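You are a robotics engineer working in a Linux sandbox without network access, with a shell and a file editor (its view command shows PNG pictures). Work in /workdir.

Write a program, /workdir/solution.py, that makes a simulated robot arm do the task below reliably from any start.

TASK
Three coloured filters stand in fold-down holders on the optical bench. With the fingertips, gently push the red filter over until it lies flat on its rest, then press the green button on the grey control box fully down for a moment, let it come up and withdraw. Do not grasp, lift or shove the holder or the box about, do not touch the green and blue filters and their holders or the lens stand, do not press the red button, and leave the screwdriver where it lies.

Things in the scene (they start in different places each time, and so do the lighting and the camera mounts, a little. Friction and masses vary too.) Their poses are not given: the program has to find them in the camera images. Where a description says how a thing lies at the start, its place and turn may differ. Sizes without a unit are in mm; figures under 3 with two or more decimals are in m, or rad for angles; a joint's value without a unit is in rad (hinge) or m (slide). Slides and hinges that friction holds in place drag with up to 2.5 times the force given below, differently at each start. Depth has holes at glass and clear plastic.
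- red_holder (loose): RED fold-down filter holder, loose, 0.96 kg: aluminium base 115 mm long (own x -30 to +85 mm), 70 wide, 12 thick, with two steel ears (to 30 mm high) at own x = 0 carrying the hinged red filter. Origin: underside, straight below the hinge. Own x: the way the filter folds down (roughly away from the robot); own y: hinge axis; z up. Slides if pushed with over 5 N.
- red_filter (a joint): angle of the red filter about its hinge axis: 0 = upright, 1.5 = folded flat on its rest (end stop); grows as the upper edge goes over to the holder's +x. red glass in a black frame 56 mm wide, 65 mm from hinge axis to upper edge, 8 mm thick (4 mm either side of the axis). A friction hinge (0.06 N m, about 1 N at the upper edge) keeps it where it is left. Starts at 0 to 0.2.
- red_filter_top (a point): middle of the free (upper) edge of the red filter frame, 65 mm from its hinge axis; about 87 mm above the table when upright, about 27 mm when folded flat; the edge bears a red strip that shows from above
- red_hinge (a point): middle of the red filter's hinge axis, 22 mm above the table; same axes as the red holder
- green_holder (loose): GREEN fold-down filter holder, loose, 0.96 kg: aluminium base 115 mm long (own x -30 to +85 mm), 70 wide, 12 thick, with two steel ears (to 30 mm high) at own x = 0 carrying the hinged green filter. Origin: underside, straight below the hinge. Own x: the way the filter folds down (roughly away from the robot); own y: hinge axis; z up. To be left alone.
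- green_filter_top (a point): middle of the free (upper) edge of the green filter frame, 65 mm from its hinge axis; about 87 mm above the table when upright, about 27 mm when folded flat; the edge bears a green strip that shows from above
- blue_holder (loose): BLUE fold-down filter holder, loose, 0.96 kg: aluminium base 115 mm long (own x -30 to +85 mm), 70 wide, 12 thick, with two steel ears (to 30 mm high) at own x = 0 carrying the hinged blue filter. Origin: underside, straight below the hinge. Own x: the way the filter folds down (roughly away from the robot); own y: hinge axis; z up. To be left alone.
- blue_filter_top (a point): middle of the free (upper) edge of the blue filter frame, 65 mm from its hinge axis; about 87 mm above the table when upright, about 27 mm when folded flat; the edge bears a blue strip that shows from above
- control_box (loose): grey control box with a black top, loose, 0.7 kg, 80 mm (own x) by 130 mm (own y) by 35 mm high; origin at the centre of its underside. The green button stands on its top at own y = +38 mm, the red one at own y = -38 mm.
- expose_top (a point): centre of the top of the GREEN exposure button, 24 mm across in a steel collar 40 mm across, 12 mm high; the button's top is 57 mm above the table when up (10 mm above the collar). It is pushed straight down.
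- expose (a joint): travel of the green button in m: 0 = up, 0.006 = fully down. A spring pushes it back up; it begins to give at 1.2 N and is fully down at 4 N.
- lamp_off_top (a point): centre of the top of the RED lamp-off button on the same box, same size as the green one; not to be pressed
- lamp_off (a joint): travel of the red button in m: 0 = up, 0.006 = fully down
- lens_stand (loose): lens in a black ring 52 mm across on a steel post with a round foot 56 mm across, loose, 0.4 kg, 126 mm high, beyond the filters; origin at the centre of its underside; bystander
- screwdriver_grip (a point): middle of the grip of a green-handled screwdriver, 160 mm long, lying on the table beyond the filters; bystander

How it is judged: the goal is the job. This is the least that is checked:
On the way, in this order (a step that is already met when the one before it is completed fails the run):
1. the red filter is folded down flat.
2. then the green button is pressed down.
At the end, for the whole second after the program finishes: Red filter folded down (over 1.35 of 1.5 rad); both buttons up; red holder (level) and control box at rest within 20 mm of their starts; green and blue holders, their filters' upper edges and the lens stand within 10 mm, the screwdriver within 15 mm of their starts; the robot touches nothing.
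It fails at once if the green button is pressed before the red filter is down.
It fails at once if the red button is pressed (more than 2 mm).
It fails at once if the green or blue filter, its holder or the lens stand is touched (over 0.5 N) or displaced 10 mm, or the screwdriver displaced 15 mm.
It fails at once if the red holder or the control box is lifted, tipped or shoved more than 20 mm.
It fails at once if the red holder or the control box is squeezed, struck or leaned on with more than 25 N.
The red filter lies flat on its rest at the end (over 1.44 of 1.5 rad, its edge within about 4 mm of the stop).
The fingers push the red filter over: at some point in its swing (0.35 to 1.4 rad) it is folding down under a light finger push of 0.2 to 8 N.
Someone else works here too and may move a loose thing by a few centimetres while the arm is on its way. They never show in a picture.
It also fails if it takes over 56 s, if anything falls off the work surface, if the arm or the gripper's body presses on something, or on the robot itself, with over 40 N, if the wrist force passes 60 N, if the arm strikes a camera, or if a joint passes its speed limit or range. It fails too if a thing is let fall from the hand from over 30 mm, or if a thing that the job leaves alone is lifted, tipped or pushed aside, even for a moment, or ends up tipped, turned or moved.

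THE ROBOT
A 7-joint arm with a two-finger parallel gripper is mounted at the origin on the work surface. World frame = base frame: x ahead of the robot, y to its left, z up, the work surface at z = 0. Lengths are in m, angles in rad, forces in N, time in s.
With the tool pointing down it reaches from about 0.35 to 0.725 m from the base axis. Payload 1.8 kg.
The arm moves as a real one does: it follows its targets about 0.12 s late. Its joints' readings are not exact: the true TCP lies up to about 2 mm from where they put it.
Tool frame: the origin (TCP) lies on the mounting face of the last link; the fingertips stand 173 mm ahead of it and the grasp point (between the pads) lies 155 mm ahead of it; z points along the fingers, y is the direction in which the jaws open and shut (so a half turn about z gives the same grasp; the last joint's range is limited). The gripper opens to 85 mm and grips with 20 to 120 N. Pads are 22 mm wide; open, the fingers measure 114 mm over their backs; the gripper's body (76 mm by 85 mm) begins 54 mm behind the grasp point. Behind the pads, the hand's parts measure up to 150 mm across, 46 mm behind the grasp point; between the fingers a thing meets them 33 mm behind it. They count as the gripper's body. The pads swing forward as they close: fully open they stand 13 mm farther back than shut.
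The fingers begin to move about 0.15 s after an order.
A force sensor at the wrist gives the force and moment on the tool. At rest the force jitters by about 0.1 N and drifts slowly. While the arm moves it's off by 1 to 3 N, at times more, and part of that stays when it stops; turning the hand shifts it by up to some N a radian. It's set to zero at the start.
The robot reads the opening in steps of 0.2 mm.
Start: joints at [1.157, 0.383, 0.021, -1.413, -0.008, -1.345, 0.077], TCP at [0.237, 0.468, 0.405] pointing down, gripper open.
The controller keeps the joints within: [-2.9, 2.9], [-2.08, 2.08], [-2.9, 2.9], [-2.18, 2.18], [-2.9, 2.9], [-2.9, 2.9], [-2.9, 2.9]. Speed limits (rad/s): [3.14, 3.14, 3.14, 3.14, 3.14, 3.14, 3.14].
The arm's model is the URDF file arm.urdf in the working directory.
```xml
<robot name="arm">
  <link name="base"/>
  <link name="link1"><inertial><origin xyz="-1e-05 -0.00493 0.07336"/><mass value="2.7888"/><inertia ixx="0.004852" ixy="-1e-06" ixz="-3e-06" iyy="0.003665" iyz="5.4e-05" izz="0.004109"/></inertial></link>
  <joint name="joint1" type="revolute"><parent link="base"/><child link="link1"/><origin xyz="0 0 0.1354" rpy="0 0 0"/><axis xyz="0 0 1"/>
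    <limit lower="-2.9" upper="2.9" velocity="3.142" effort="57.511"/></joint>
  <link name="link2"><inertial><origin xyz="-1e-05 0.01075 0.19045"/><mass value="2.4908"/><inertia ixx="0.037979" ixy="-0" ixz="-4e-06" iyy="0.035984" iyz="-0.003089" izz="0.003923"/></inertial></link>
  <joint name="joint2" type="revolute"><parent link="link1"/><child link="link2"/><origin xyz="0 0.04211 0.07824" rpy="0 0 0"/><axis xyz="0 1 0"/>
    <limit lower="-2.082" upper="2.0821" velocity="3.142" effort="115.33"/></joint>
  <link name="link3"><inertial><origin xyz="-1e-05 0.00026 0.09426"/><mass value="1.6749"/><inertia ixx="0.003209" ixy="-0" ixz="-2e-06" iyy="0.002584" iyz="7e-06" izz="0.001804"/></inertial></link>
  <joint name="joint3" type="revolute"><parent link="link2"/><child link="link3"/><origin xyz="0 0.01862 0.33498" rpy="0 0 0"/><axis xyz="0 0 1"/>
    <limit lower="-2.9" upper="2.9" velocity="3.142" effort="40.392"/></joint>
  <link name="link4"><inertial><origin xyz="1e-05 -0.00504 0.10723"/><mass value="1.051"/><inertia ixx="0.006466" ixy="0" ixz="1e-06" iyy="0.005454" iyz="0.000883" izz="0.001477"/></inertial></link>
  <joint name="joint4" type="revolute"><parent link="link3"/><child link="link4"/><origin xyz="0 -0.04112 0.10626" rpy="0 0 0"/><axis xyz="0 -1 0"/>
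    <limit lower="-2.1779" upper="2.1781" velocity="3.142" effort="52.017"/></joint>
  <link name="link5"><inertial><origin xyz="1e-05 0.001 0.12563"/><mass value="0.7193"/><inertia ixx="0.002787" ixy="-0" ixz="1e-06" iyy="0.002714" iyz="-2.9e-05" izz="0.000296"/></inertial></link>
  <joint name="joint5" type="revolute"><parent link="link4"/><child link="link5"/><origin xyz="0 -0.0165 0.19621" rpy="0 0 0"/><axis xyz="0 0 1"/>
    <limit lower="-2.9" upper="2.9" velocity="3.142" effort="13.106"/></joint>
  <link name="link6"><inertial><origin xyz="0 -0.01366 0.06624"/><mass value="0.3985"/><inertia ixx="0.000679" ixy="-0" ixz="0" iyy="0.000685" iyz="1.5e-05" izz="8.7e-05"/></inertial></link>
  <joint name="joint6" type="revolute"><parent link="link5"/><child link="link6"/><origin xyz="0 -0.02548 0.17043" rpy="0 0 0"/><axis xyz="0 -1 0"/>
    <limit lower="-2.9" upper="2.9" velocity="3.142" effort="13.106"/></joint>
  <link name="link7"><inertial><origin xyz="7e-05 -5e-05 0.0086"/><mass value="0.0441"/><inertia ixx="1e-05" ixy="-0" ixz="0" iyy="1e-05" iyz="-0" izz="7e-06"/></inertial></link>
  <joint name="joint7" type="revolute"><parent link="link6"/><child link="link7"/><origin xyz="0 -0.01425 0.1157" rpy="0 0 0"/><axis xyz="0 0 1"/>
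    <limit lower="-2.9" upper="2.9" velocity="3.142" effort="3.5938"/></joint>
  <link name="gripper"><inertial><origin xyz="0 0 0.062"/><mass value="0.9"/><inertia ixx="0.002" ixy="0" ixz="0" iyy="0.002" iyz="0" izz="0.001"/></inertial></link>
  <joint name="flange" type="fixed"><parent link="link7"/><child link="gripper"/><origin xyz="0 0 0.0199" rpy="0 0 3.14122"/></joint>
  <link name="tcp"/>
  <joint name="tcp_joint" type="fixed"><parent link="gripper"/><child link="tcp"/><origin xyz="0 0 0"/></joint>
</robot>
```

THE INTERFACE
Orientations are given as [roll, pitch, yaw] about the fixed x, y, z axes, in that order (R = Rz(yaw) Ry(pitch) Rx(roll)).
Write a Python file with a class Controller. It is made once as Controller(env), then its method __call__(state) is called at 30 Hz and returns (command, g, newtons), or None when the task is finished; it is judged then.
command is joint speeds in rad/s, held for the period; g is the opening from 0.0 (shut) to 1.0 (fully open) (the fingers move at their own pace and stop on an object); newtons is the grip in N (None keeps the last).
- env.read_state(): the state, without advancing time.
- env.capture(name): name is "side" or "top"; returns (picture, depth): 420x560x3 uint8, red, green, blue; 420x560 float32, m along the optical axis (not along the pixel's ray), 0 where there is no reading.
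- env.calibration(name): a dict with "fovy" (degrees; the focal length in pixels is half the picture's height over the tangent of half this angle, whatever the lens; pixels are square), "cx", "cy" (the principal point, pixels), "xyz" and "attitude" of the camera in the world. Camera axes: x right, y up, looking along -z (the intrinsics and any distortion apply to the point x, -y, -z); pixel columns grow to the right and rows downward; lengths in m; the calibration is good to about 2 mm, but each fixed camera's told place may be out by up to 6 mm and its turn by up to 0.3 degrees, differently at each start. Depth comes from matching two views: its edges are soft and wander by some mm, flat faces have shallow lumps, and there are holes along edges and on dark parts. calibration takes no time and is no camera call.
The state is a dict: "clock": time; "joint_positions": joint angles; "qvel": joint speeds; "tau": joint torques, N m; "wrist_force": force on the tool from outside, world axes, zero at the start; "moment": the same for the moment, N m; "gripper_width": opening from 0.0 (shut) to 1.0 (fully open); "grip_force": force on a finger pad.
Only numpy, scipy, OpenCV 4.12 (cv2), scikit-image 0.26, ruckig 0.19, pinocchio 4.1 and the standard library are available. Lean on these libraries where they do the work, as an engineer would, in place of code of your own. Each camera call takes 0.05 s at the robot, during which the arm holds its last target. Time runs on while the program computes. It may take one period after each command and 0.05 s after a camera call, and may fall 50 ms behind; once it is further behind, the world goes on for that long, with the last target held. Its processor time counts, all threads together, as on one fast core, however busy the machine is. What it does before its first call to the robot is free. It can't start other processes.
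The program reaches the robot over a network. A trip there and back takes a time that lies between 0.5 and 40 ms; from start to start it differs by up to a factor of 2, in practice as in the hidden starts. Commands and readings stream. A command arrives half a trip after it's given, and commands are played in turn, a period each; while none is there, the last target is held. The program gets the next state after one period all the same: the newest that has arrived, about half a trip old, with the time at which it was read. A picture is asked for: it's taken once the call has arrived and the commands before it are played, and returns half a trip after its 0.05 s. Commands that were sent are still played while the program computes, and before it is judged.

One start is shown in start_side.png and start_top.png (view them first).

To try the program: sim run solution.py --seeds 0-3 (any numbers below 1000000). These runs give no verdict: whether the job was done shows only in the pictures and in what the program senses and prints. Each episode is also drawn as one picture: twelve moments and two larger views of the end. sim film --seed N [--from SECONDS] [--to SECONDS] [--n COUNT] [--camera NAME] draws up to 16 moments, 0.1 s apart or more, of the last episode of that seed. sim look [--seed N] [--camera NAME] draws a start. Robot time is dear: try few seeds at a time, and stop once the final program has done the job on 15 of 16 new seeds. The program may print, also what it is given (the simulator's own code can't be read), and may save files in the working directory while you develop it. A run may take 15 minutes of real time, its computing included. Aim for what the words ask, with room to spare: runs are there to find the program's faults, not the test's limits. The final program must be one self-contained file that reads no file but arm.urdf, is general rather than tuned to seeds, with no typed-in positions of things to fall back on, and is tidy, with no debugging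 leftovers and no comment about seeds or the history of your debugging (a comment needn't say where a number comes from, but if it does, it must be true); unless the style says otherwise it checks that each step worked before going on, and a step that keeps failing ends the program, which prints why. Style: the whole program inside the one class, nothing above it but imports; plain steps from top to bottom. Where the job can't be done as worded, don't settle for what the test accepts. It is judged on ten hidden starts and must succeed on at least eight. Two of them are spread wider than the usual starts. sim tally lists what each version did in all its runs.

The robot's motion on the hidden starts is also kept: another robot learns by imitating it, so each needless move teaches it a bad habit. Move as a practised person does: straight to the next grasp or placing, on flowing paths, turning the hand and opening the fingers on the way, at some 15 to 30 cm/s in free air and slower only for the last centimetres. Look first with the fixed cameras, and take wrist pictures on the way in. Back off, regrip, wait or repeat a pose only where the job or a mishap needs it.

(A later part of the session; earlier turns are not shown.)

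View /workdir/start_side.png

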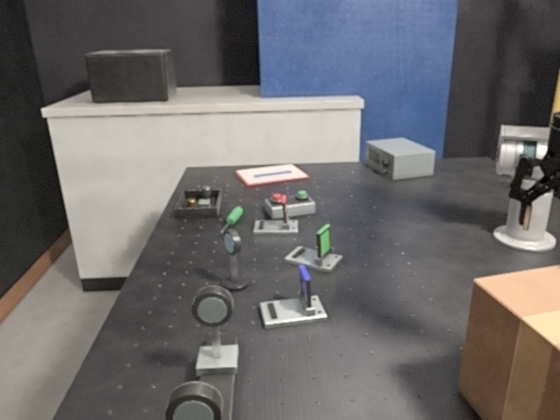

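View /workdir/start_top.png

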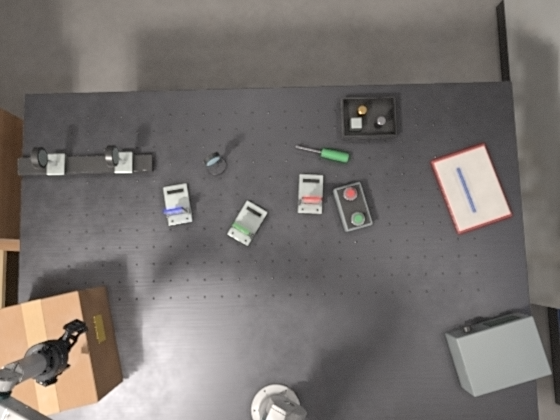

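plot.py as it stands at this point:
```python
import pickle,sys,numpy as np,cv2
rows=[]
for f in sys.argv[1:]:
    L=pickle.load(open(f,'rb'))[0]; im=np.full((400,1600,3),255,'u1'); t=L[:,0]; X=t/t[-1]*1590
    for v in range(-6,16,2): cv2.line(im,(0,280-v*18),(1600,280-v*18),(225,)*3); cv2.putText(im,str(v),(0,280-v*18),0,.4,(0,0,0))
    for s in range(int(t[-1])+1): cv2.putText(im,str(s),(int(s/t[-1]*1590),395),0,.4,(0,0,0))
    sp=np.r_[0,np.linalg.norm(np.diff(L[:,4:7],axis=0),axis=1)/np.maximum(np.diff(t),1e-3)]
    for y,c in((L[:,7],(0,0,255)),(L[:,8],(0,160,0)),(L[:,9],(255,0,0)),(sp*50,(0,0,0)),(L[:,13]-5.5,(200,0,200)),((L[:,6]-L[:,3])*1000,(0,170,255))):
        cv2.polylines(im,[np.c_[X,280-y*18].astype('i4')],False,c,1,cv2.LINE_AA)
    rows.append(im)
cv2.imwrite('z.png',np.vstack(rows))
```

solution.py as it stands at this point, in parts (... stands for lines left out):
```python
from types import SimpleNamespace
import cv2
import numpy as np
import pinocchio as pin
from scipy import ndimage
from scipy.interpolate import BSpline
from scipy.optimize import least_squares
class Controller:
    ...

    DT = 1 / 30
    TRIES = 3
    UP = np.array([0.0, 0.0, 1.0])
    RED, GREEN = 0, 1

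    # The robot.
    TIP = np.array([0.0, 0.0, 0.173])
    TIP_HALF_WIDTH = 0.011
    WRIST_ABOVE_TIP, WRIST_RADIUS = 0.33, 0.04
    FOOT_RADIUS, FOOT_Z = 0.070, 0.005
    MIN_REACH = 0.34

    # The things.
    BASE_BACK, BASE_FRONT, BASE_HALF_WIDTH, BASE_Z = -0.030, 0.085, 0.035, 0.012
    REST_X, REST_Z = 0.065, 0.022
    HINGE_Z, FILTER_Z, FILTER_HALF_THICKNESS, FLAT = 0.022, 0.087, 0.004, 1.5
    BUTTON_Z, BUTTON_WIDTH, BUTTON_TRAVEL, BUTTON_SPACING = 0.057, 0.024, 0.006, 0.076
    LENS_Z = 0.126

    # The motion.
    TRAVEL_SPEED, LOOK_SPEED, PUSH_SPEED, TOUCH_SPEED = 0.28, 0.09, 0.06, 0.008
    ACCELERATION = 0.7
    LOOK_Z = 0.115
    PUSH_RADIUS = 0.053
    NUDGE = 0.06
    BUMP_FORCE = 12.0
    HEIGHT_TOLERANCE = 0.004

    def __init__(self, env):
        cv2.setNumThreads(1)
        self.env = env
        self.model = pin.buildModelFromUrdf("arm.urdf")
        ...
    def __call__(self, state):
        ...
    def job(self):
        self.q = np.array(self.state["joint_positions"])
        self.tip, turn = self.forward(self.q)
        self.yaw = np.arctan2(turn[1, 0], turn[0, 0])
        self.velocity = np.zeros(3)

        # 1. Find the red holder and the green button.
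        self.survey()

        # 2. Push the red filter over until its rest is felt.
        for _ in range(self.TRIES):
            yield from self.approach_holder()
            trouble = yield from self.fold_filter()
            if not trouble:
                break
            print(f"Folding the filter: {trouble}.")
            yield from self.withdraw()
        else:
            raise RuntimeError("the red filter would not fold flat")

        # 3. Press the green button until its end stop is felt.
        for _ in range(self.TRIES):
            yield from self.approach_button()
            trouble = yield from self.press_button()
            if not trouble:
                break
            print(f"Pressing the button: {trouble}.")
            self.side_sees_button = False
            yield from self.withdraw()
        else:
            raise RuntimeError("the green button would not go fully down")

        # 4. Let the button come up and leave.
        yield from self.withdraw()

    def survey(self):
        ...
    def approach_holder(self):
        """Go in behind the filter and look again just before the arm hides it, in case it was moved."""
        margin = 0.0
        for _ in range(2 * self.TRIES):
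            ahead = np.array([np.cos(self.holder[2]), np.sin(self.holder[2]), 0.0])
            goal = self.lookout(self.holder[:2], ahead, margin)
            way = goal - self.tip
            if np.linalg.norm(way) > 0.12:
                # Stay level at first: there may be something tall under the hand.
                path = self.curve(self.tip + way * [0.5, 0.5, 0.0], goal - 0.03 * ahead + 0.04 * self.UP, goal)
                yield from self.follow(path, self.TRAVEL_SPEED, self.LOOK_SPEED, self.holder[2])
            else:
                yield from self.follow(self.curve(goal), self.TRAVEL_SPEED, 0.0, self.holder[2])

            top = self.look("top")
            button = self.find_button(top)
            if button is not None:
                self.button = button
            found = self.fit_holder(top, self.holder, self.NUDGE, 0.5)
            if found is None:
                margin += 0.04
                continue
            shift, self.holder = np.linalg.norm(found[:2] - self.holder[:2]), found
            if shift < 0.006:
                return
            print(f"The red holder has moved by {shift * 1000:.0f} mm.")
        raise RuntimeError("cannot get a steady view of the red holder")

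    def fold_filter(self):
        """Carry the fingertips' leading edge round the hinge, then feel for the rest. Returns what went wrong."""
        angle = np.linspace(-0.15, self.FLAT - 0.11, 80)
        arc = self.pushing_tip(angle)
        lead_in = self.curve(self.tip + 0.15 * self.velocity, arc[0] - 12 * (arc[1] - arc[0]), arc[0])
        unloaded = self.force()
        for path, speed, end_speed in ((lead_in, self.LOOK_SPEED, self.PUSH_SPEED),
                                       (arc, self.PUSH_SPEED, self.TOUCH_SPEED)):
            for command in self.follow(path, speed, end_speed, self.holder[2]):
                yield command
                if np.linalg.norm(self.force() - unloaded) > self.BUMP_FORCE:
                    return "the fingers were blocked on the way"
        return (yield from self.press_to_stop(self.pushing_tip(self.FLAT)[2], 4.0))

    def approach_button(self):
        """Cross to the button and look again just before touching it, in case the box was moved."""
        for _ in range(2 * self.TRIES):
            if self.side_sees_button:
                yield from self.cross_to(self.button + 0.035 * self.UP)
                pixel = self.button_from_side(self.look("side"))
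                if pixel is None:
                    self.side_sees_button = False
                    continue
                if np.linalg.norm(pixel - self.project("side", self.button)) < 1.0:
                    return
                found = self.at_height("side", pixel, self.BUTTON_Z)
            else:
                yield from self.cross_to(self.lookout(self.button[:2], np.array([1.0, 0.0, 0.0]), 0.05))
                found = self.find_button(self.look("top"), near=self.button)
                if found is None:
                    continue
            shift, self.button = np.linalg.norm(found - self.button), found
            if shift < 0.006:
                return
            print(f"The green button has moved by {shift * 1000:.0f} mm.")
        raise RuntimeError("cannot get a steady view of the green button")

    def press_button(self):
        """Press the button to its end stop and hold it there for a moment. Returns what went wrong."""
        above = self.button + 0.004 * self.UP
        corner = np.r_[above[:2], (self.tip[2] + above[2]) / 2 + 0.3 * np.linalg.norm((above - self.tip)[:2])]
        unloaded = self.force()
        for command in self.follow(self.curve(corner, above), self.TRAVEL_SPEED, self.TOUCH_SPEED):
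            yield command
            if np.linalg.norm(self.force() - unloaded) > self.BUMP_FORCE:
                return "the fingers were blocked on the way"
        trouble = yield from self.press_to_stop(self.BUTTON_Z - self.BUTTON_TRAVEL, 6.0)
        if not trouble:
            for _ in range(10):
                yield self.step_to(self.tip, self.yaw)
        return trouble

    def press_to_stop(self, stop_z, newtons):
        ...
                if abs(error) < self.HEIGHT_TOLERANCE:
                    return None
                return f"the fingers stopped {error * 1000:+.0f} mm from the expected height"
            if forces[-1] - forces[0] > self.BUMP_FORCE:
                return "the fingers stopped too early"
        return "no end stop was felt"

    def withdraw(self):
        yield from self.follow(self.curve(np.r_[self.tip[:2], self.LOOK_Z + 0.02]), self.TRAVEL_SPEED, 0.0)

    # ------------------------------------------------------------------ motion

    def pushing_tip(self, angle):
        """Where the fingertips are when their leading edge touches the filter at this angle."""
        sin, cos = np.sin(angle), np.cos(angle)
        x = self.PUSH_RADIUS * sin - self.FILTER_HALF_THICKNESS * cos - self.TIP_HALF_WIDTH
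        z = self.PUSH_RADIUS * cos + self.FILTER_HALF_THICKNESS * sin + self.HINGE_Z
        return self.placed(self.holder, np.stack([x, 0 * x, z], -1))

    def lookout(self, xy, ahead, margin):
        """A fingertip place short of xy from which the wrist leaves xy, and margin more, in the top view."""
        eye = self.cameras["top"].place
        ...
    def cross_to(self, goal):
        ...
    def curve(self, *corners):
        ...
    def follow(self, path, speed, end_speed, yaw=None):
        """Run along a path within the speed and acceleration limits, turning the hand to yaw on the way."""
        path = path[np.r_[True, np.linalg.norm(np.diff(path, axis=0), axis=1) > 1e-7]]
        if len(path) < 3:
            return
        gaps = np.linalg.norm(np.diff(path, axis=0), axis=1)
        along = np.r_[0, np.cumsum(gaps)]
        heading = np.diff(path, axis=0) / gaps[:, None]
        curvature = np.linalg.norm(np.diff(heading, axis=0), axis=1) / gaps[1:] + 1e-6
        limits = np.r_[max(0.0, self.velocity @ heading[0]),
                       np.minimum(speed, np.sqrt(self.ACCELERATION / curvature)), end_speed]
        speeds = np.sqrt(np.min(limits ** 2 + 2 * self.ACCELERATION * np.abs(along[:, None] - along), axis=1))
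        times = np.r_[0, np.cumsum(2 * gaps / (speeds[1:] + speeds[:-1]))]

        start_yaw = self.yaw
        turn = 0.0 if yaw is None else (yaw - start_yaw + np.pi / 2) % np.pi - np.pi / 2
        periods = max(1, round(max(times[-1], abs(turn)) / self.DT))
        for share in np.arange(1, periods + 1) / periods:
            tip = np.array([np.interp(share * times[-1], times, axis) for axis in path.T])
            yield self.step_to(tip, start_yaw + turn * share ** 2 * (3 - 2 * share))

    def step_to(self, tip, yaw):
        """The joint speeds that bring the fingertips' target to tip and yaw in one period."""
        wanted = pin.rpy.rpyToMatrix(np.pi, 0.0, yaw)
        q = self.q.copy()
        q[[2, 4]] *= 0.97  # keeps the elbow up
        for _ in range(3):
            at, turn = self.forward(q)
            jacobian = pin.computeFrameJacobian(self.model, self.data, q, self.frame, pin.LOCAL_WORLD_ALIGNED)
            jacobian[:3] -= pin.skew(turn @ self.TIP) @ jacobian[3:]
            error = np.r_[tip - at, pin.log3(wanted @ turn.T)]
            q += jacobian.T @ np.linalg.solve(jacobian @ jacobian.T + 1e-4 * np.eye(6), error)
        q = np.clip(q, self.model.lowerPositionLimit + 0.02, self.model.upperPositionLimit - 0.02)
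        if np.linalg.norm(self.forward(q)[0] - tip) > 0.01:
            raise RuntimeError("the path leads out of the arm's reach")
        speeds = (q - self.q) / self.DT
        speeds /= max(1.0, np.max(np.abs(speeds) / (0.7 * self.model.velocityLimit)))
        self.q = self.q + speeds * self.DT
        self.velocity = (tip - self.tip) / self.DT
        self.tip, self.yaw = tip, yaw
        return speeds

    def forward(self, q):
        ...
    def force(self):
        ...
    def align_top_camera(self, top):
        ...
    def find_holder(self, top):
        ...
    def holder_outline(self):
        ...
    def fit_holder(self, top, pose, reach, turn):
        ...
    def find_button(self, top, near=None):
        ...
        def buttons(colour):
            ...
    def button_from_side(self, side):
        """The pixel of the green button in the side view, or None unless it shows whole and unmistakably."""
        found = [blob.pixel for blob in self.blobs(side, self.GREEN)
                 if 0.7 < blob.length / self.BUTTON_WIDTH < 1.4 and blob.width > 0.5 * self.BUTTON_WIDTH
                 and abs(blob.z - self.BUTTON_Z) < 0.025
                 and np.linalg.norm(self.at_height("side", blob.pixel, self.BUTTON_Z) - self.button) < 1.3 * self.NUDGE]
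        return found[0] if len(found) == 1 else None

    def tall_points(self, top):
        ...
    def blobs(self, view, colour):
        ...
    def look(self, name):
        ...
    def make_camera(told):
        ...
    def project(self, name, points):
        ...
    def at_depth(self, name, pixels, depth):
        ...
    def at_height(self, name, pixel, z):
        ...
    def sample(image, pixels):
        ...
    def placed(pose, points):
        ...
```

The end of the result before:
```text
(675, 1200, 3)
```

```bash
cd /workdir; python -c "
import cv2,numpy as np
im=cv2.imread('pics/part_0_0.png')
T=[im[225*(i//4):,300*(i%4):][105:175,138:208] for i in range(12)]
for t in T: print(t[47:54,4:16].mean((0,2)).round(), t[50:57,38:48].mean((0,2)).round())
T=[cv2.resize(t,(420,420),interpolation=cv2.INTER_CUBIC) for t in T]
for t in T: cv2.line(t,(54,250),(54,420),(0,255,255))
cv2.imwrite('z.png',np.vstack([np.hstack(T[i:i+4]) for i in (0,4,8)]))"
```

View /workdir/z.png

```text
[ 67.  67.  65.  65.  77. 101. 121. 133. 131. 114.  93.  80.] [147. 147. 141. 118.  95.  71.  59.  62.  66.  67.]
[ 67.  67.  66.  65.  77. 101. 122. 134. 131. 115.  93.  80.] [148. 148. 142. 118.  95.  72.  59.  62.  67.  67.]
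[ 67.  67.  66.  65.  77. 101. 122. 134. 132. 115.  93.  80.] [147. 147. 142. 119.  95.  72.  59.  62.  67.  67.]
[ 68.  68.  67.  66.  79. 103. 124. 136. 132. 113.  90.  79.] [156. 156. 146. 125. 109.  80.  60.  63.  68.  68.]
[ 65.  75.  98. 122. 142. 150. 135. 110.  92.  92. 106. 121.] [119.  84.  65.  63.  66.  68.  68.  70.  72.  70.]
[ 65.  76.  99. 120. 137. 143. 127. 103.  87.  88. 102. 118.] [120.  85.  65.  64.  67.  68.  68.  70.  71.  70.]
[ 65.  76.  99. 120. 136. 142. 126. 102.  85.  84.  97. 111.] [120.  86.  66.  64.  67.  68.  69.  70.  72.  70.]
[ 65.  76.  99. 120. 134. 138. 123.  99.  82.  79.  84.  92.] [122.  86.  65.  63.  66.  67.  68.  69.  71.  70.]
[ 65.  76.  98. 118. 131. 136. 118.  87.  64.  67.  78.  84.] [120.  86.  65.  63.  66.  67.  67.  69.  71.  70.]
[ 65.  75.  98. 118. 132. 138. 122.  95.  75.  70.  77.  80.] [121.  86.  65.  63.  66.  67.  67.  69.  71.  70.]
[ 65.  75.  99. 119. 133. 140. 125.  95.  72.  64.  68.  78.] [121.  86.  65.  62.  65.  67.  67.  69.  71.  70.]
[ 65.  75.  98. 119. 136. 146. 133.  98.  72.  63.  69.  76.] [121.  86.  65.  63.  65.  67.  67.  69.  71.  70.]
```

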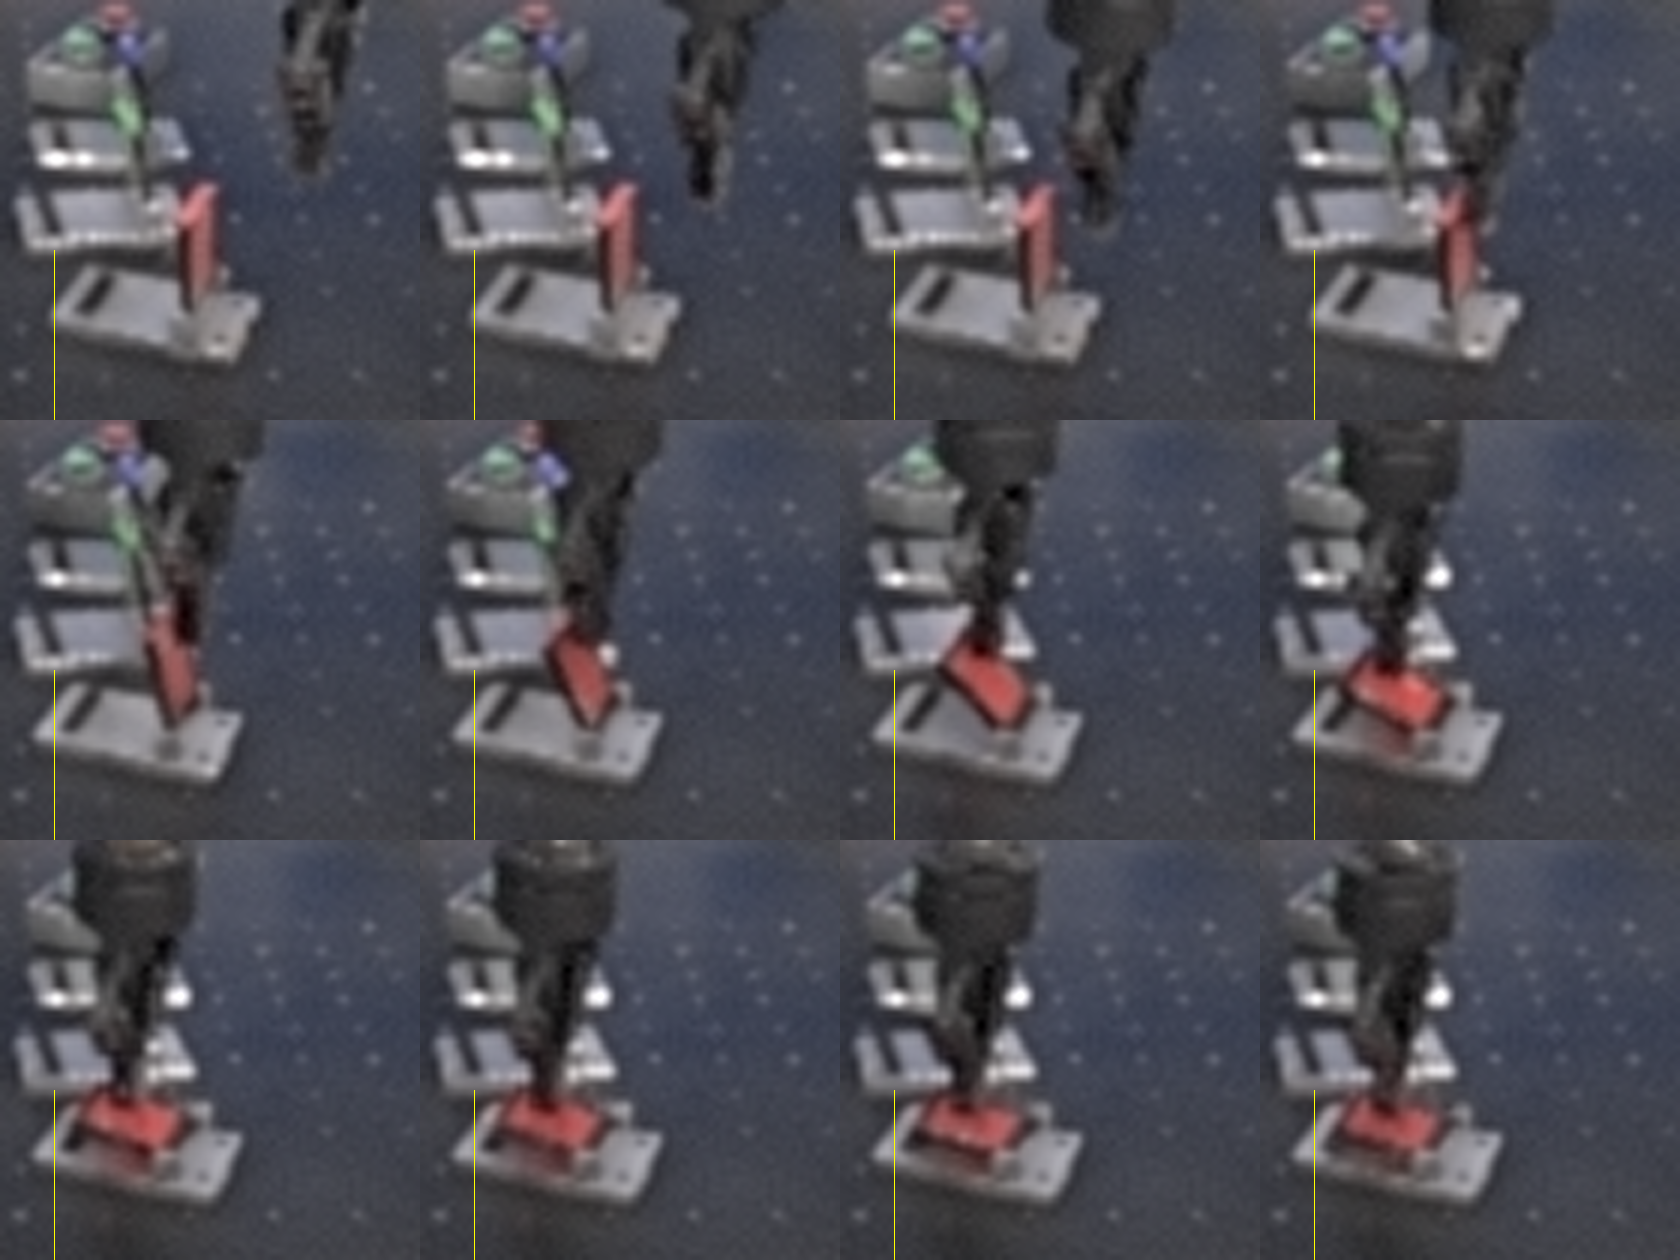

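```bash
cd /workdir; cat > trk.py <<'E'
import pickle,numpy as np,glob,cv2
np.set_printoptions(precision=4,suppress=True,linewidth=200)
rows=[]
for f in sorted(glob.glob('logs/*'))[:2]:
    L=pickle.load(open(f,'rb'))[0][1:]; t=L[:,0]; q=L[:,15:22]; c=L[:,22:29]
    v=np.gradient(q,t,axis=0); ok=np.convolve(np.r_[0,np.diff(t)]>.05,np.ones(9))[2:len(t)+2]==0
    im=np.full((700,900,3),255,'u1')
    for j in range(7):
        A=np.c_[np.ones(len(t)),v[:,j],np.tanh(v[:,j]/.01)]; x=np.linalg.lstsq(A[ok],(q-c)[ok,j],rcond=None)[0]
        print(j,x,((q-c)[:,j]-A@x)[ok].std().round(4))
        cv2.line(im,(0,50+100*j),(900,50+100*j),(200,)*3)
        for y,col in(((q-c)[:,j]+.15*v[:,j],(0,0,255)),(v[:,j]/40,(255,0,0))):
            cv2.polylines(im,[np.c_[t/t[-1]*900,50+100*j-y*4000].astype('i4')],False,col,1,cv2.LINE_AA)
    rows.append(im)
cv2.imwrite('z.png',np.hstack(rows))
E
python trk.py
```

View /workdir/z.png

```text
0 [ 0.0037 -0.161   0.0016] 0.0062
1 [-0.0002 -0.1647 -0.0015] 0.0068
2 [-0.0043 -0.1535 -0.0013] 0.0034
3 [ 0.0027 -0.1605 -0.0014] 0.0066
4 [-0.0075 -0.0931 -0.0018] 0.0041
5 [-0.0015 -0.1598 -0.0009] 0.0082
6 [ 0.005  -0.1443 -0.0011] 0.0067
0 [ 0.0048 -0.1565  0.0035] 0.0064
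1 [ 0.0002 -0.1638 -0.0015] 0.0056
2 [-0.0038 -0.1534 -0.0011] 0.0032
3 [ 0.003  -0.1548 -0.001 ] 0.006
4 [-0.0065 -0.0805 -0.0005] 0.0066
5 [-0.0019 -0.1494 -0.0005] 0.0075
6 [ 0.0046 -0.1471  0.0005] 0.0088
```

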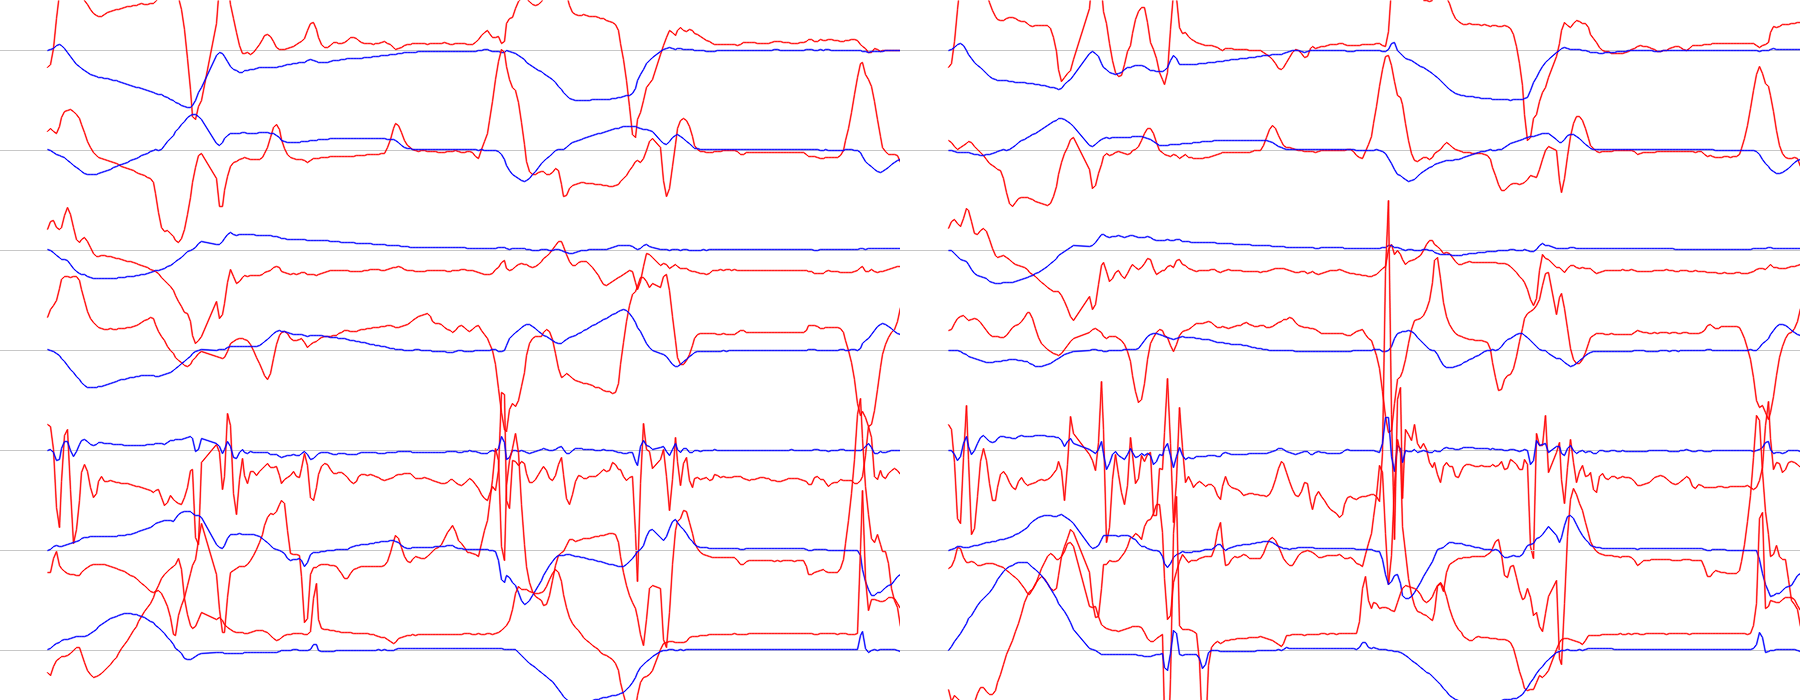

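```bash
cd /workdir; cat > t.py <<'E'
import numpy as np
class Controller:
    def __init__(s,env): s.i=0; s.env=env
    def __call__(s,st):
        if s.i%3==0: print(round(st['clock'],2),st['joint_positions'].round(4),round(st['gripper_width'],2))
        s.i+=1
        if s.i==2: s.env.capture('top'); s.env.capture('side')
        v=np.zeros(7)
        if 20<s.i<24: v[:]=.1
        if 24<s.i<28: v[:]=-.1
        return None if s.i>45 else (v,0.,20.)
E
sim run t.py --seeds 2
```

```text
seed 2: ran (2.93 s)
  peaks (forces smoothed over 0.04 s; joint_speed as a share of its limit): {'wrist_N': 2.73, 'joint_speed': 0.16}
  printed:
    0.0 [ 1.1560e+00  3.8330e-01  2.5800e-02 -1.4173e+00 -1.2000e-03 -1.3431e+00
      7.2700e-02] 1.0
    0.23 [ 1.1559  0.3833  0.0258 -1.4173 -0.0015 -1.3431  0.0727] 0.91
    0.33 [ 1.1560e+00  3.8330e-01  2.5800e-02 -1.4173e+00 -1.1000e-03 -1.3431e+00
      7.2700e-02] 0.75
    0.42 [ 1.1559e+00  3.8330e-01  2.5800e-02 -1.4173e+00 -1.4000e-03 -1.3431e+00
      7.2700e-02] 0.58
    0.53 [ 1.1559e+00  3.8330e-01  2.5800e-02 -1.4173e+00 -1.2000e-03 -1.3431e+00
      7.2700e-02] 0.39
    0.62 [ 1.1559e+00  3.8330e-01  2.5800e-02 -1.4173e+00 -1.3000e-03 -1.3431e+00
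      7.2800e-02] 0.2
    0.72 [ 1.1559e+00  3.8330e-01  2.5800e-02 -1.4173e+00 -1.3000e-03 -1.3431e+00
      7.2700e-02] 0.03
    0.82 [ 1.1560e+00  3.8330e-01  2.5800e-02 -1.4173e+00 -1.2000e-03 -1.3431e+00
      7.2700e-02] 0.0
    0.93 [ 1.1566  0.3835  0.0258 -1.4168 -0.0021 -1.3436  0.0763] 0.0
    1.02 [ 1.1625  0.3869  0.0297 -1.4116  0.0046 -1.3346  0.0814] 0.0
    1.12 [ 1.1654  0.3862  0.0294 -1.4115  0.0087 -1.3415  0.0787] 0.0
    1.23 [ 1.1565  0.3852  0.0235 -1.4115 -0.0062 -1.3439  0.0769] 0.0
    1.32 [ 1.1553  0.3847  0.0188 -1.4115 -0.0091 -1.3466  0.0766] 0.0
    1.43 [ 1.1592  0.3846  0.0219 -1.4115 -0.0055 -1.3415  0.0766] 0.0
    1.52 [ 1.1607  0.3842  0.0218 -1.4118 -0.0071 -1.3428  0.0766] 0.0
    1.62 [ 1.1571  0.3838  0.0218 -1.4122 -0.0052 -1.3427  0.0766] 0.0
seed 2 drawn, picture: /workdir/pics/film_15_2.png
1 run
```

```bash
cd /workdir; cat > ed.py <<'E'
s=open('solution.py').read()
def rep(a,b):
    global s
    assert s.count(a)==1,a
    s=s.replace(a,b)
rep('''    TIP = np.array([0.0, 0.0, 0.173])
''','''    START_JOINTS = np.array([1.157, 0.383, 0.021, -1.413, -0.008, -1.345, 0.077])
    MOVING_JOINTS = [0, 1, 3, 4, 5, 6]  # joint 3 stays put, which keeps the elbow up
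    TIP = np.array([0.0, 0.0, 0.173])
''')
rep('''    TRAVEL_SPEED, LOOK_SPEED, PUSH_SPEED, TOUCH_SPEED = 0.28, 0.09, 0.06, 0.008
    ACCELERATION = 0.7
    LOOK_Z = 0.115
    PUSH_RADIUS = 0.053
    NUDGE = 0.06
''','''    TRAVEL_SPEED, LOOK_SPEED, SWING_SPEED, CONTACT_SPEED, CREEP_SPEED = 0.28, 0.10, 0.05, 0.025, 0.008
    ACCELERATION, TURN_SPEED = 0.7, 1.5
    LOOK_Z = 0.115
    NUDGE = 0.06  # how far someone else may have moved a thing between two looks
''')
rep('''        self.q = np.array(self.state["joint_positions"])
''','''        # The arm's target begins at the start pose, from which the first readings differ a little.
        read = np.array(self.state["joint_positions"])
        self.q = self.START_JOINTS if np.allclose(read, self.START_JOINTS, atol=0.015) else read
''')
rep('''            found = self.fit_holder(top, self.holder, self.NUDGE, 0.5)
''','''            found = self.fit_holder(top, self.holder, 0.005, 0.1)
            if found is None:
                found = self.fit_holder(top, self.holder, self.NUDGE, 0.6)
''')
a=s.index('        angle = np.linspace(-0.15'); b=s.index('    def approach_button')
s=s[:a]+'''        first = self.pushing_tip(np.linspace(-0.15, 0.4, 30))
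        rest = self.pushing_tip(np.linspace(0.4, self.FLAT - 0.11, 50))
        lead_in = self.curve(self.tip + 0.12 * self.velocity, first[0] - 10 * (first[1] - first[0]), first[0])
        unloaded = self.force()
        for path, speed, end_speed in ((lead_in, self.LOOK_SPEED, self.CONTACT_SPEED),
                                       (first, self.CONTACT_SPEED, self.CONTACT_SPEED),
                                       (rest, self.SWING_SPEED, self.CREEP_SPEED)):
            if not (yield from self.guarded(self.follow(path, speed, end_speed, self.holder[2]), unloaded)):
                return "the fingers were blocked on the way"
        return (yield from self.press_to_stop(self.pushing_tip(self.FLAT)[2], 4.0))

'''+s[b:]
a=s.index('        corner = np.r_[above'); b=s.index('        trouble = yield from self.press_to_stop')
s=s[:a]+'''        aside = np.linalg.norm((above - self.tip)[:2])
        path = self.curve(np.r_[above[:2], (self.tip[2] + above[2]) / 2 + 0.2 * aside], above)
        descent = self.follow(path, self.LOOK_SPEED + aside, self.CREEP_SPEED)
        if not (yield from self.guarded(descent, self.force())):
            return "the fingers were blocked on the way"
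'''+s[b:]
s=s.replace('self.TOUCH_SPEED','self.CREEP_SPEED')
rep('''    def withdraw(self):
''','''    def guarded(self, move, unloaded):
        """Make a move, but break off if the fingers bump into something. Returns whether it was completed."""
        for command in move:
            yield command
            if np.linalg.norm(self.force() - unloaded) > self.BUMP_FORCE:
                return False
        return True

    def withdraw(self):
''')
rep('''        """Where the fingertips are when their leading edge touches the filter at this angle."""
        sin, cos = np.sin(angle), np.cos(angle)
        x = self.PUSH_RADIUS * sin - self.FILTER_HALF_THICKNESS * cos - self.TIP_HALF_WIDTH
        z = self.PUSH_RADIUS * cos +''','''        """Where the fingertips are when their leading edge touches the filter at this angle.

        The edge starts high, where the push is lightest, and slides towards the hinge, so that its
        friction holds the base down instead of dragging it along.
        """
        radius = 0.047 + 0.011 * np.exp(-angle / 0.5)
        sin, cos = np.sin(angle), np.cos(angle)
        x = radius * sin - self.FILTER_HALF_THICKNESS * cos - self.TIP_HALF_WIDTH
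        z = radius * cos +''')
rep('''(yaw - start_yaw + np.pi / 2) % np.pi - np.pi / 2''','yaw - start_yaw')
rep('abs(turn)) / self.DT','abs(turn) / self.TURN_SPEED) / self.DT')
rep('''        q[[2, 4]] *= 0.97  # keeps the elbow up
''','')
rep('''            error = np.r_[tip - at, pin.log3(wanted @ turn.T)]
            q += ''','''            jacobian = jacobian[:, self.MOVING_JOINTS]
            error = np.r_[tip - at, pin.log3(wanted @ turn.T)]
            q[self.MOVING_JOINTS] += ''')
open('solution.py','w').write(s)
E
python ed.py; rm logs/*; cat solution.py tail.py > dev.py; sim run dev.py --seeds 0-3; python plot.py logs/*
```

View /workdir/z.png

```text
seed 0: ran (11.87 s, 0.4 s of it while the program computed)
  peaks (forces smoothed over 0.04 s; joint_speed as a share of its limit): {'wrist_N': 10.49, 'joint_speed': 0.32}
  printed:
    holder [ 0.513  0.247 -0.375] button [ 0.573 -0.124  0.057] side True camshift [-0.0041 -0.0041  0.    ]
     creep 4.92 5.66 dz 1.4 None
     creep 8.18 9.42 dz 1.6 None
    Done: the red filter is flat and the green button has been pressed.
     end holder shift [  1.2   1.2 -25. ] button shift [-0.1  0.1  0. ] cpu [0.023 0.031 0.55 ]
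     log 0.513_0.247
seed 1: ran (13.92 s, 0.41 s of it while the program computed)
  peaks (forces smoothed over 0.04 s; joint_speed as a share of its limit): {'wrist_N': 9.3, 'joint_speed': 0.27}
  printed:
    holder [ 0.487  0.109 -0.112] button [ 0.58  -0.214  0.057] side True camshift [ 0.0035 -0.0094  0.    ]
     creep 5.26 6.03 dz 1.0 None
     creep 10.16 11.46 dz 1.7 None
    Done: the red filter is flat and the green button has been pressed.
     end holder shift [ 0.6 -0.  -0. ] button shift [-0.4  0.1  0. ] cpu [0.028 0.04  0.544]
     log 0.487_0.109
seed 2: ran (11.92 s, 0.17 s of it while the program computed)
  peaks (forces smoothed over 0.04 s; joint_speed as a share of its limit): {'wrist_N': 7.04, 'joint_speed': 0.21}
  printed:
    holder [ 0.499  0.018 -0.125] button [ 0.555 -0.26   0.057] side True camshift [-0.0066 -0.0014  0.    ]
     creep 5.33 6.06 dz 1.1 None
     creep 8.29 9.46 dz 1.7 None
    Done: the red filter is flat and the green button has been pressed.
     end holder shift [  0.   -0.  -12.5] button shift [-0.1  0.1  0. ] cpu [0.019 0.044 0.37 ]
     log 0.499_0.018
seed 3: ran (12.22 s, 0.17 s of it while the program computed)
  peaks (forces smoothed over 0.04 s; joint_speed as a share of its limit): {'wrist_N': 7.0, 'joint_speed': 0.21}
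  printed:
    holder [0.514 0.038 0.175] button [ 0.52  -0.301  0.057] side True camshift [0.0003 0.0041 0.    ]
     creep 5.36 6.09 dz 1.3 None
     creep 8.59 9.76 dz 1.7 None
    Done: the red filter is flat and the green button has been pressed.
     end holder shift [ 0. -0. -0.] button shift [-0. -0.  0.] cpu [0.032 0.056 0.361]
     log 0.514_0.038
seed 0 drawn, picture: /workdir/pics/film_19_0.png
seed 1 drawn, picture: /workdir/pics/film_19_1.png
seed 2 drawn, picture: /workdir/pics/film_19_2.png
seed 3 drawn, picture: /workdir/pics/film_19_3.png
4 run
```

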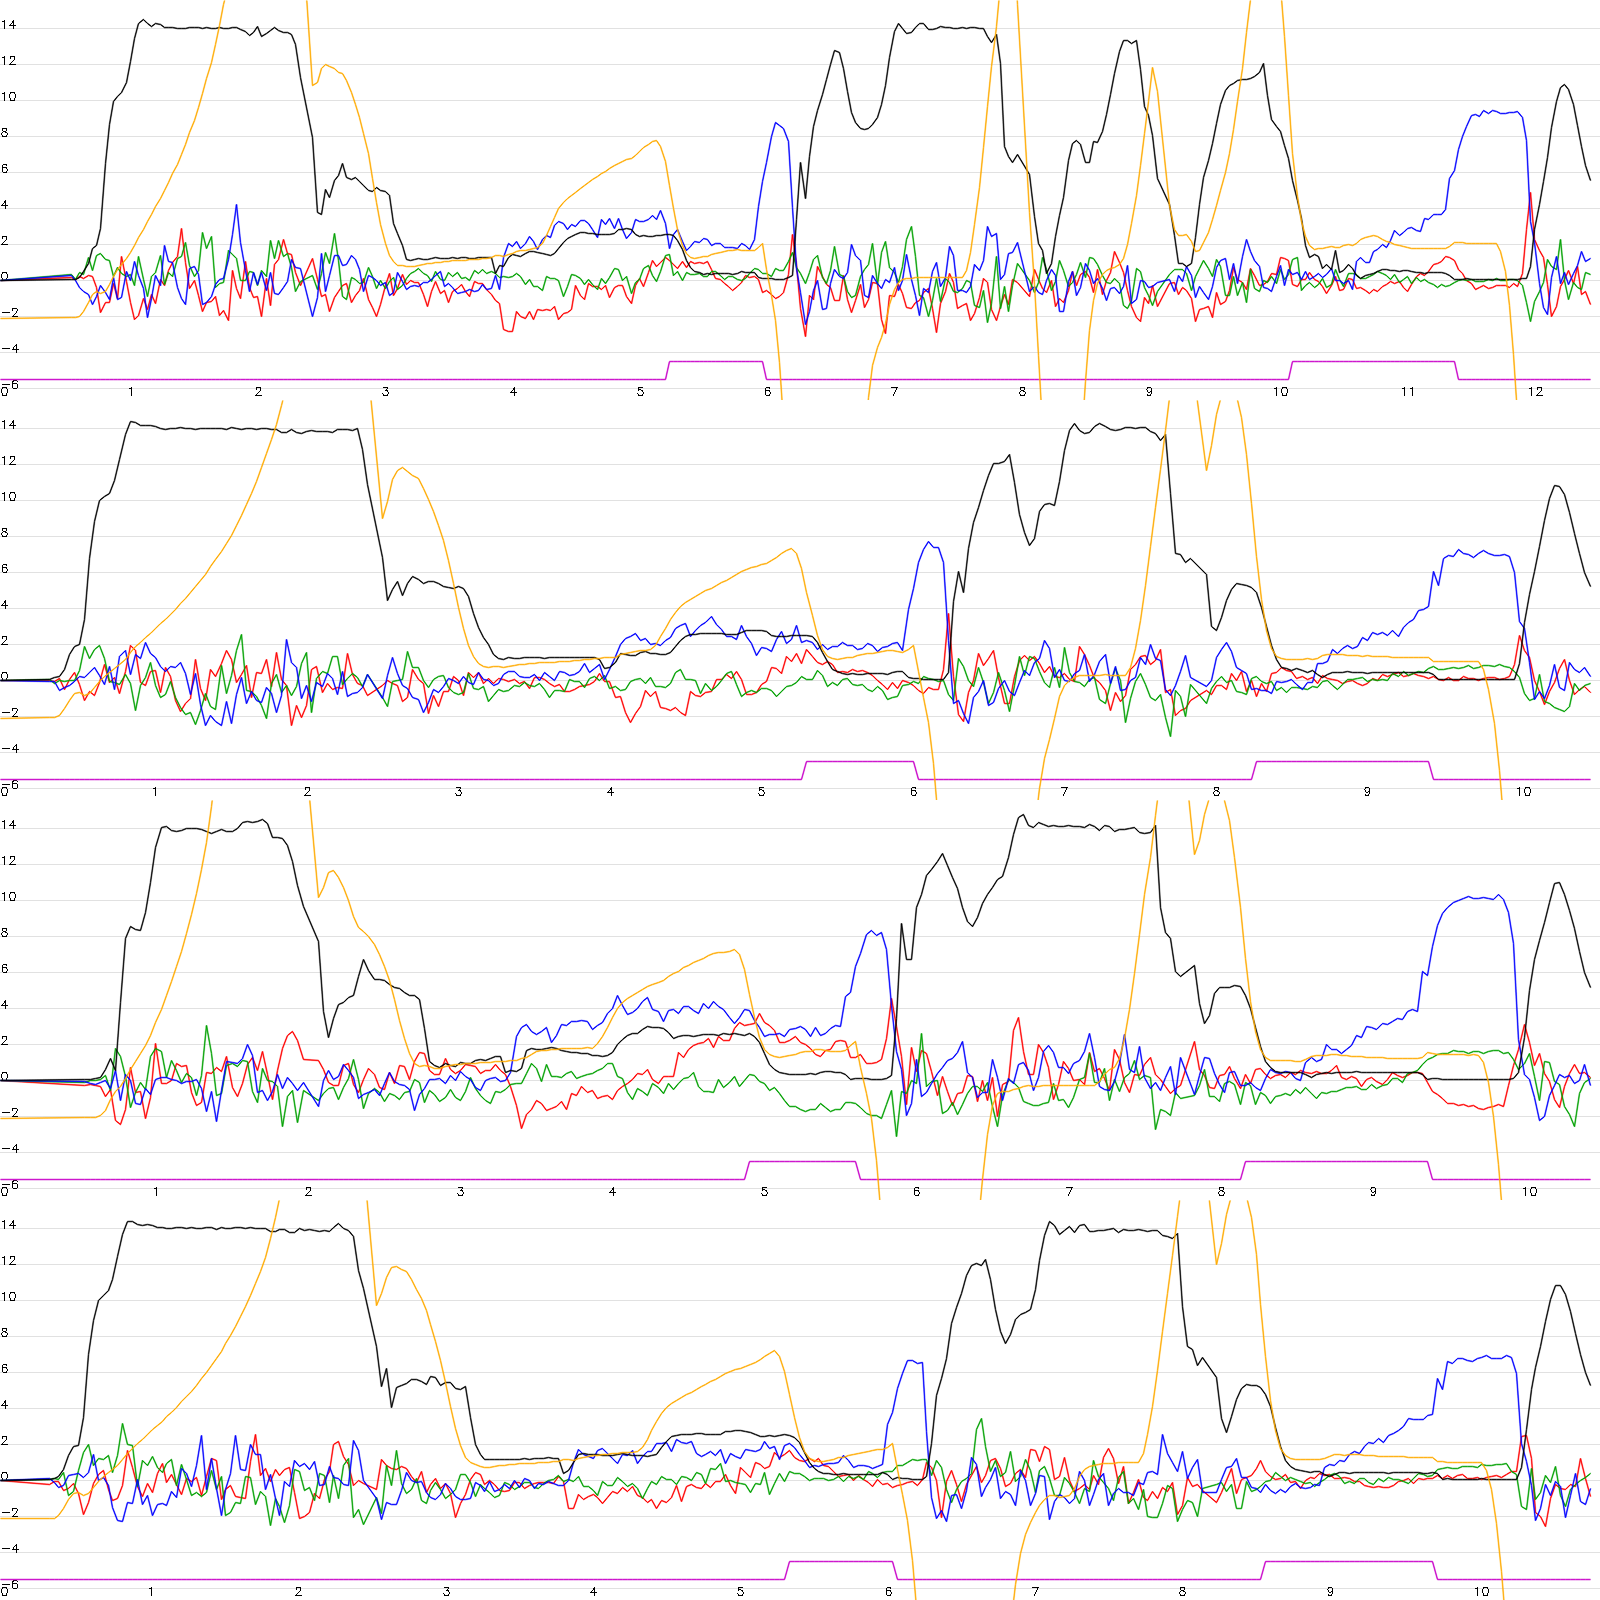

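```bash
cd /workdir; cat > pb.py <<'E'
import pickle,sys,numpy as np,cv2
from types import SimpleNamespace as N
from solution import Controller as C
rows=[]
for f in sys.argv[1:]:
    L,pics,cal,h,b,cams=pickle.load(open(f,'rb')); c=C.__new__(C); c.cameras=cams; r=[]
    for n,t,im,d in [p for p in pics if p[0]=='side'][:2]:
        px=c.project(n,b); u,v=px.astype(int)
        r.append(cv2.resize(im[v-25:v+25,u-25:u+25,::-1],(225,225),interpolation=cv2.INTER_CUBIC))
        print(f,round(t,1),[np.r_[x.pixel-px,x.length*1e3,x.width*1e3,x.z*1e3].round(1).tolist() for x in c.blobs(N(name=n,rgb=im.astype('f4'),depth=d),1) if np.linalg.norm(x.pixel-px)<20])
    rows.append(np.hstack(r))
while len(rows)%4: rows.append(rows[0]*0)
cv2.imwrite('z.png',np.vstack([np.hstack(rows[i:i+4]) for i in range(0,len(rows),4)]))
E
python pb.py logs/*
```

View /workdir/z.png

```text
logs/0.487_0.109.pkl 0.0 [[-0.1, -0.0, 24.2, 18.3, 40.1]]
logs/0.487_0.109.pkl 8.0 [[-0.1, -0.0, 25.0, 18.9, 23.7]]
logs/0.499_0.018.pkl 0.0 [[-0.0, -0.0, 24.3, 20.1, 57.0]]
logs/0.499_0.018.pkl 7.9 [[0.2, -0.1, 25.5, 21.3, 54.9]]
logs/0.513_0.247.pkl 0.0 [[-0.1, -0.0, 25.0, 16.6, 50.3]]
logs/0.513_0.247.pkl 7.8 [[-0.0, 0.2, 24.4, 19.0, 49.4]]
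logs/0.514_0.038.pkl 0.0 [[-0.0, 0.0, 22.2, 22.0, 56.9]]
logs/0.514_0.038.pkl 8.2 [[-0.1, 0.1, 23.7, 22.5, 58.9]]
```

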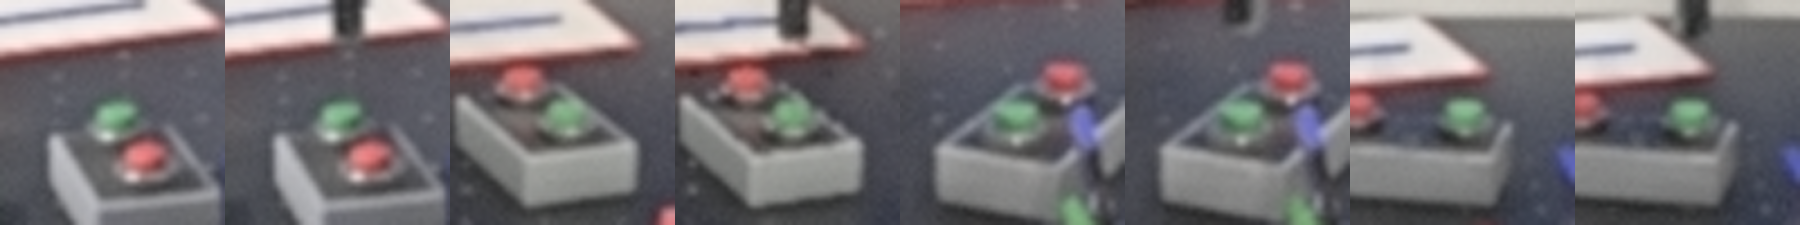

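```bash
cd /workdir; sed -i 's/and abs(blob.z - self.BUTTON_Z) < 0.025/and blob.z < self.BUTTON_Z + 0.02/' solution.py
cat solution.py tail.py > fake.py; cat >> fake.py <<'E'
Dev = Controller
class Controller(Dev):
    def FAKE(s):
        s.rng=np.random.default_rng(int(s.h0[0]*1e3)); a=s.rng.uniform(0,6.28); d=np.r_[.04*np.cos(a),.04*np.sin(a),s.rng.uniform(-.3,.3)]
        s.holder=s.holder+d; print(' fake holder',d.round(3))
    def approach_button(s):
        a=s.rng.uniform(0,6.28); d=np.r_[.04*np.cos(a),.04*np.sin(a),0]; s.button=s.button+d; print(' fake button',d.round(3))
        yield from super().approach_button()
E
rm logs/*; sim run fake.py --seeds 4-7; python plot.py logs/*
```

```text
seed 4: ran (14.07 s, 0.18 s of it while the program computed)
  peaks (forces smoothed over 0.04 s; joint_speed as a share of its limit): {'wrist_N': 8.57, 'joint_speed': 0.26}
  printed:
    holder [ 0.645 -0.068 -0.1  ] button [ 0.502 -0.313  0.057] side True camshift [ 0.0035 -0.0028  0.    ]
     fake holder [-0.03  -0.026 -0.189]
    The red holder has moved by 40 mm.
     creep 6.53 7.3 dz 1.4 None
     fake button [-0.029 -0.027  0.   ]
    The green button has moved by 40 mm.
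     creep 10.37 11.6 dz 1.6 None
    Done: the red filter is flat and the green button has been pressed.
     end holder shift [-0.  -0.2 -1.6] button shift [ 0.1  0.8 -0. ] cpu [0.026 0.106 0.367]
     log 0.645_-0.068
seed 5: ran (13.47 s, 0.14 s of it while the program computed)
  peaks (forces smoothed over 0.04 s; joint_speed as a share of its limit): {'wrist_N': 8.6, 'joint_speed': 0.29}
  printed:
    holder [0.385 0.243 0.1  ] button [ 0.488 -0.321  0.057] side True camshift [ 0.0003 -0.004   0.    ]
     fake holder [-0.038  0.012  0.278]
    The red holder has moved by 40 mm.
     creep 5.06 5.79 dz 1.0 None
     fake button [-0.026 -0.031  0.   ]
    The green button has moved by 40 mm.
     creep 9.78 11.01 dz 1.6 None
    Done: the red filter is flat and the green button has been pressed.
     end holder shift [ 0.7  0.6 -9.9] button shift [ 0.2 -0.7 -0. ] cpu [0.028 0.085 0.324]
     log 0.385_0.243
seed 6: ran (22.62 s, 0.13 s of it while the program computed)
  peaks (forces smoothed over 0.04 s; joint_speed as a share of its limit): {'wrist_N': 4.02, 'joint_speed': 0.49}
  printed:
    holder [ 0.526  0.383 -0.112] button [ 0.645 -0.198  0.057] side True camshift [0.0026 0.0038 0.    ]
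     fake holder [-0.021  0.034 -0.272]
    The red holder has moved by 40 mm.
     creep 4.98 6.65 dz -8.0 no end stop was felt
    Folding the filter: no end stop was felt.
    The red holder has moved by 49 mm.
     creep 11.77 13.43 dz -7.6 no end stop was felt
    Folding the filter: no end stop was felt.
    The red holder has moved by 48 mm.
     creep 18.73 20.4 dz -7.5 no end stop was felt
    Folding the filter: no end stop was felt.
    Stopped: the red filter would not fold flat.
     end holder shift [145.  -16.1  15.3] button shift [ 0.3 -0.   0. ] cpu [0.083 0.155 0.397]
     log 0.526_0.383
seed 7: ran (13.93 s, 0.16 s of it while the program computed)
  peaks (forces smoothed over 0.04 s; joint_speed as a share of its limit): {'wrist_N': 10.28, 'joint_speed': 0.35}
  printed:
    holder [ 0.61   0.205 -0.512] button [ 0.445 -0.337  0.057] side True camshift [0.0001 0.0027 0.    ]
     fake holder [-0.023  0.032 -0.045]
    The red holder has moved by 40 mm.
     creep 5.61 6.44 dz 1.3 None
     fake button [0.04  0.004 0.   ]
    The green button has moved by 40 mm.
     creep 10.24 11.47 dz 1.5 None
    Done: the red filter is flat and the green button has been pressed.
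     end holder shift [  1.    1.2 -32.6] button shift [-0.2 -0.6 -0. ] cpu [0.024 0.133 0.349]
     log 0.610_0.205
seed 4 drawn, picture: /workdir/pics/film_23_4.png
seed 5 drawn, picture: /workdir/pics/film_23_5.png
seed 6 drawn, picture: /workdir/pics/film_23_6.png
seed 7 drawn, picture: /workdir/pics/film_23_7.png
4 run
```

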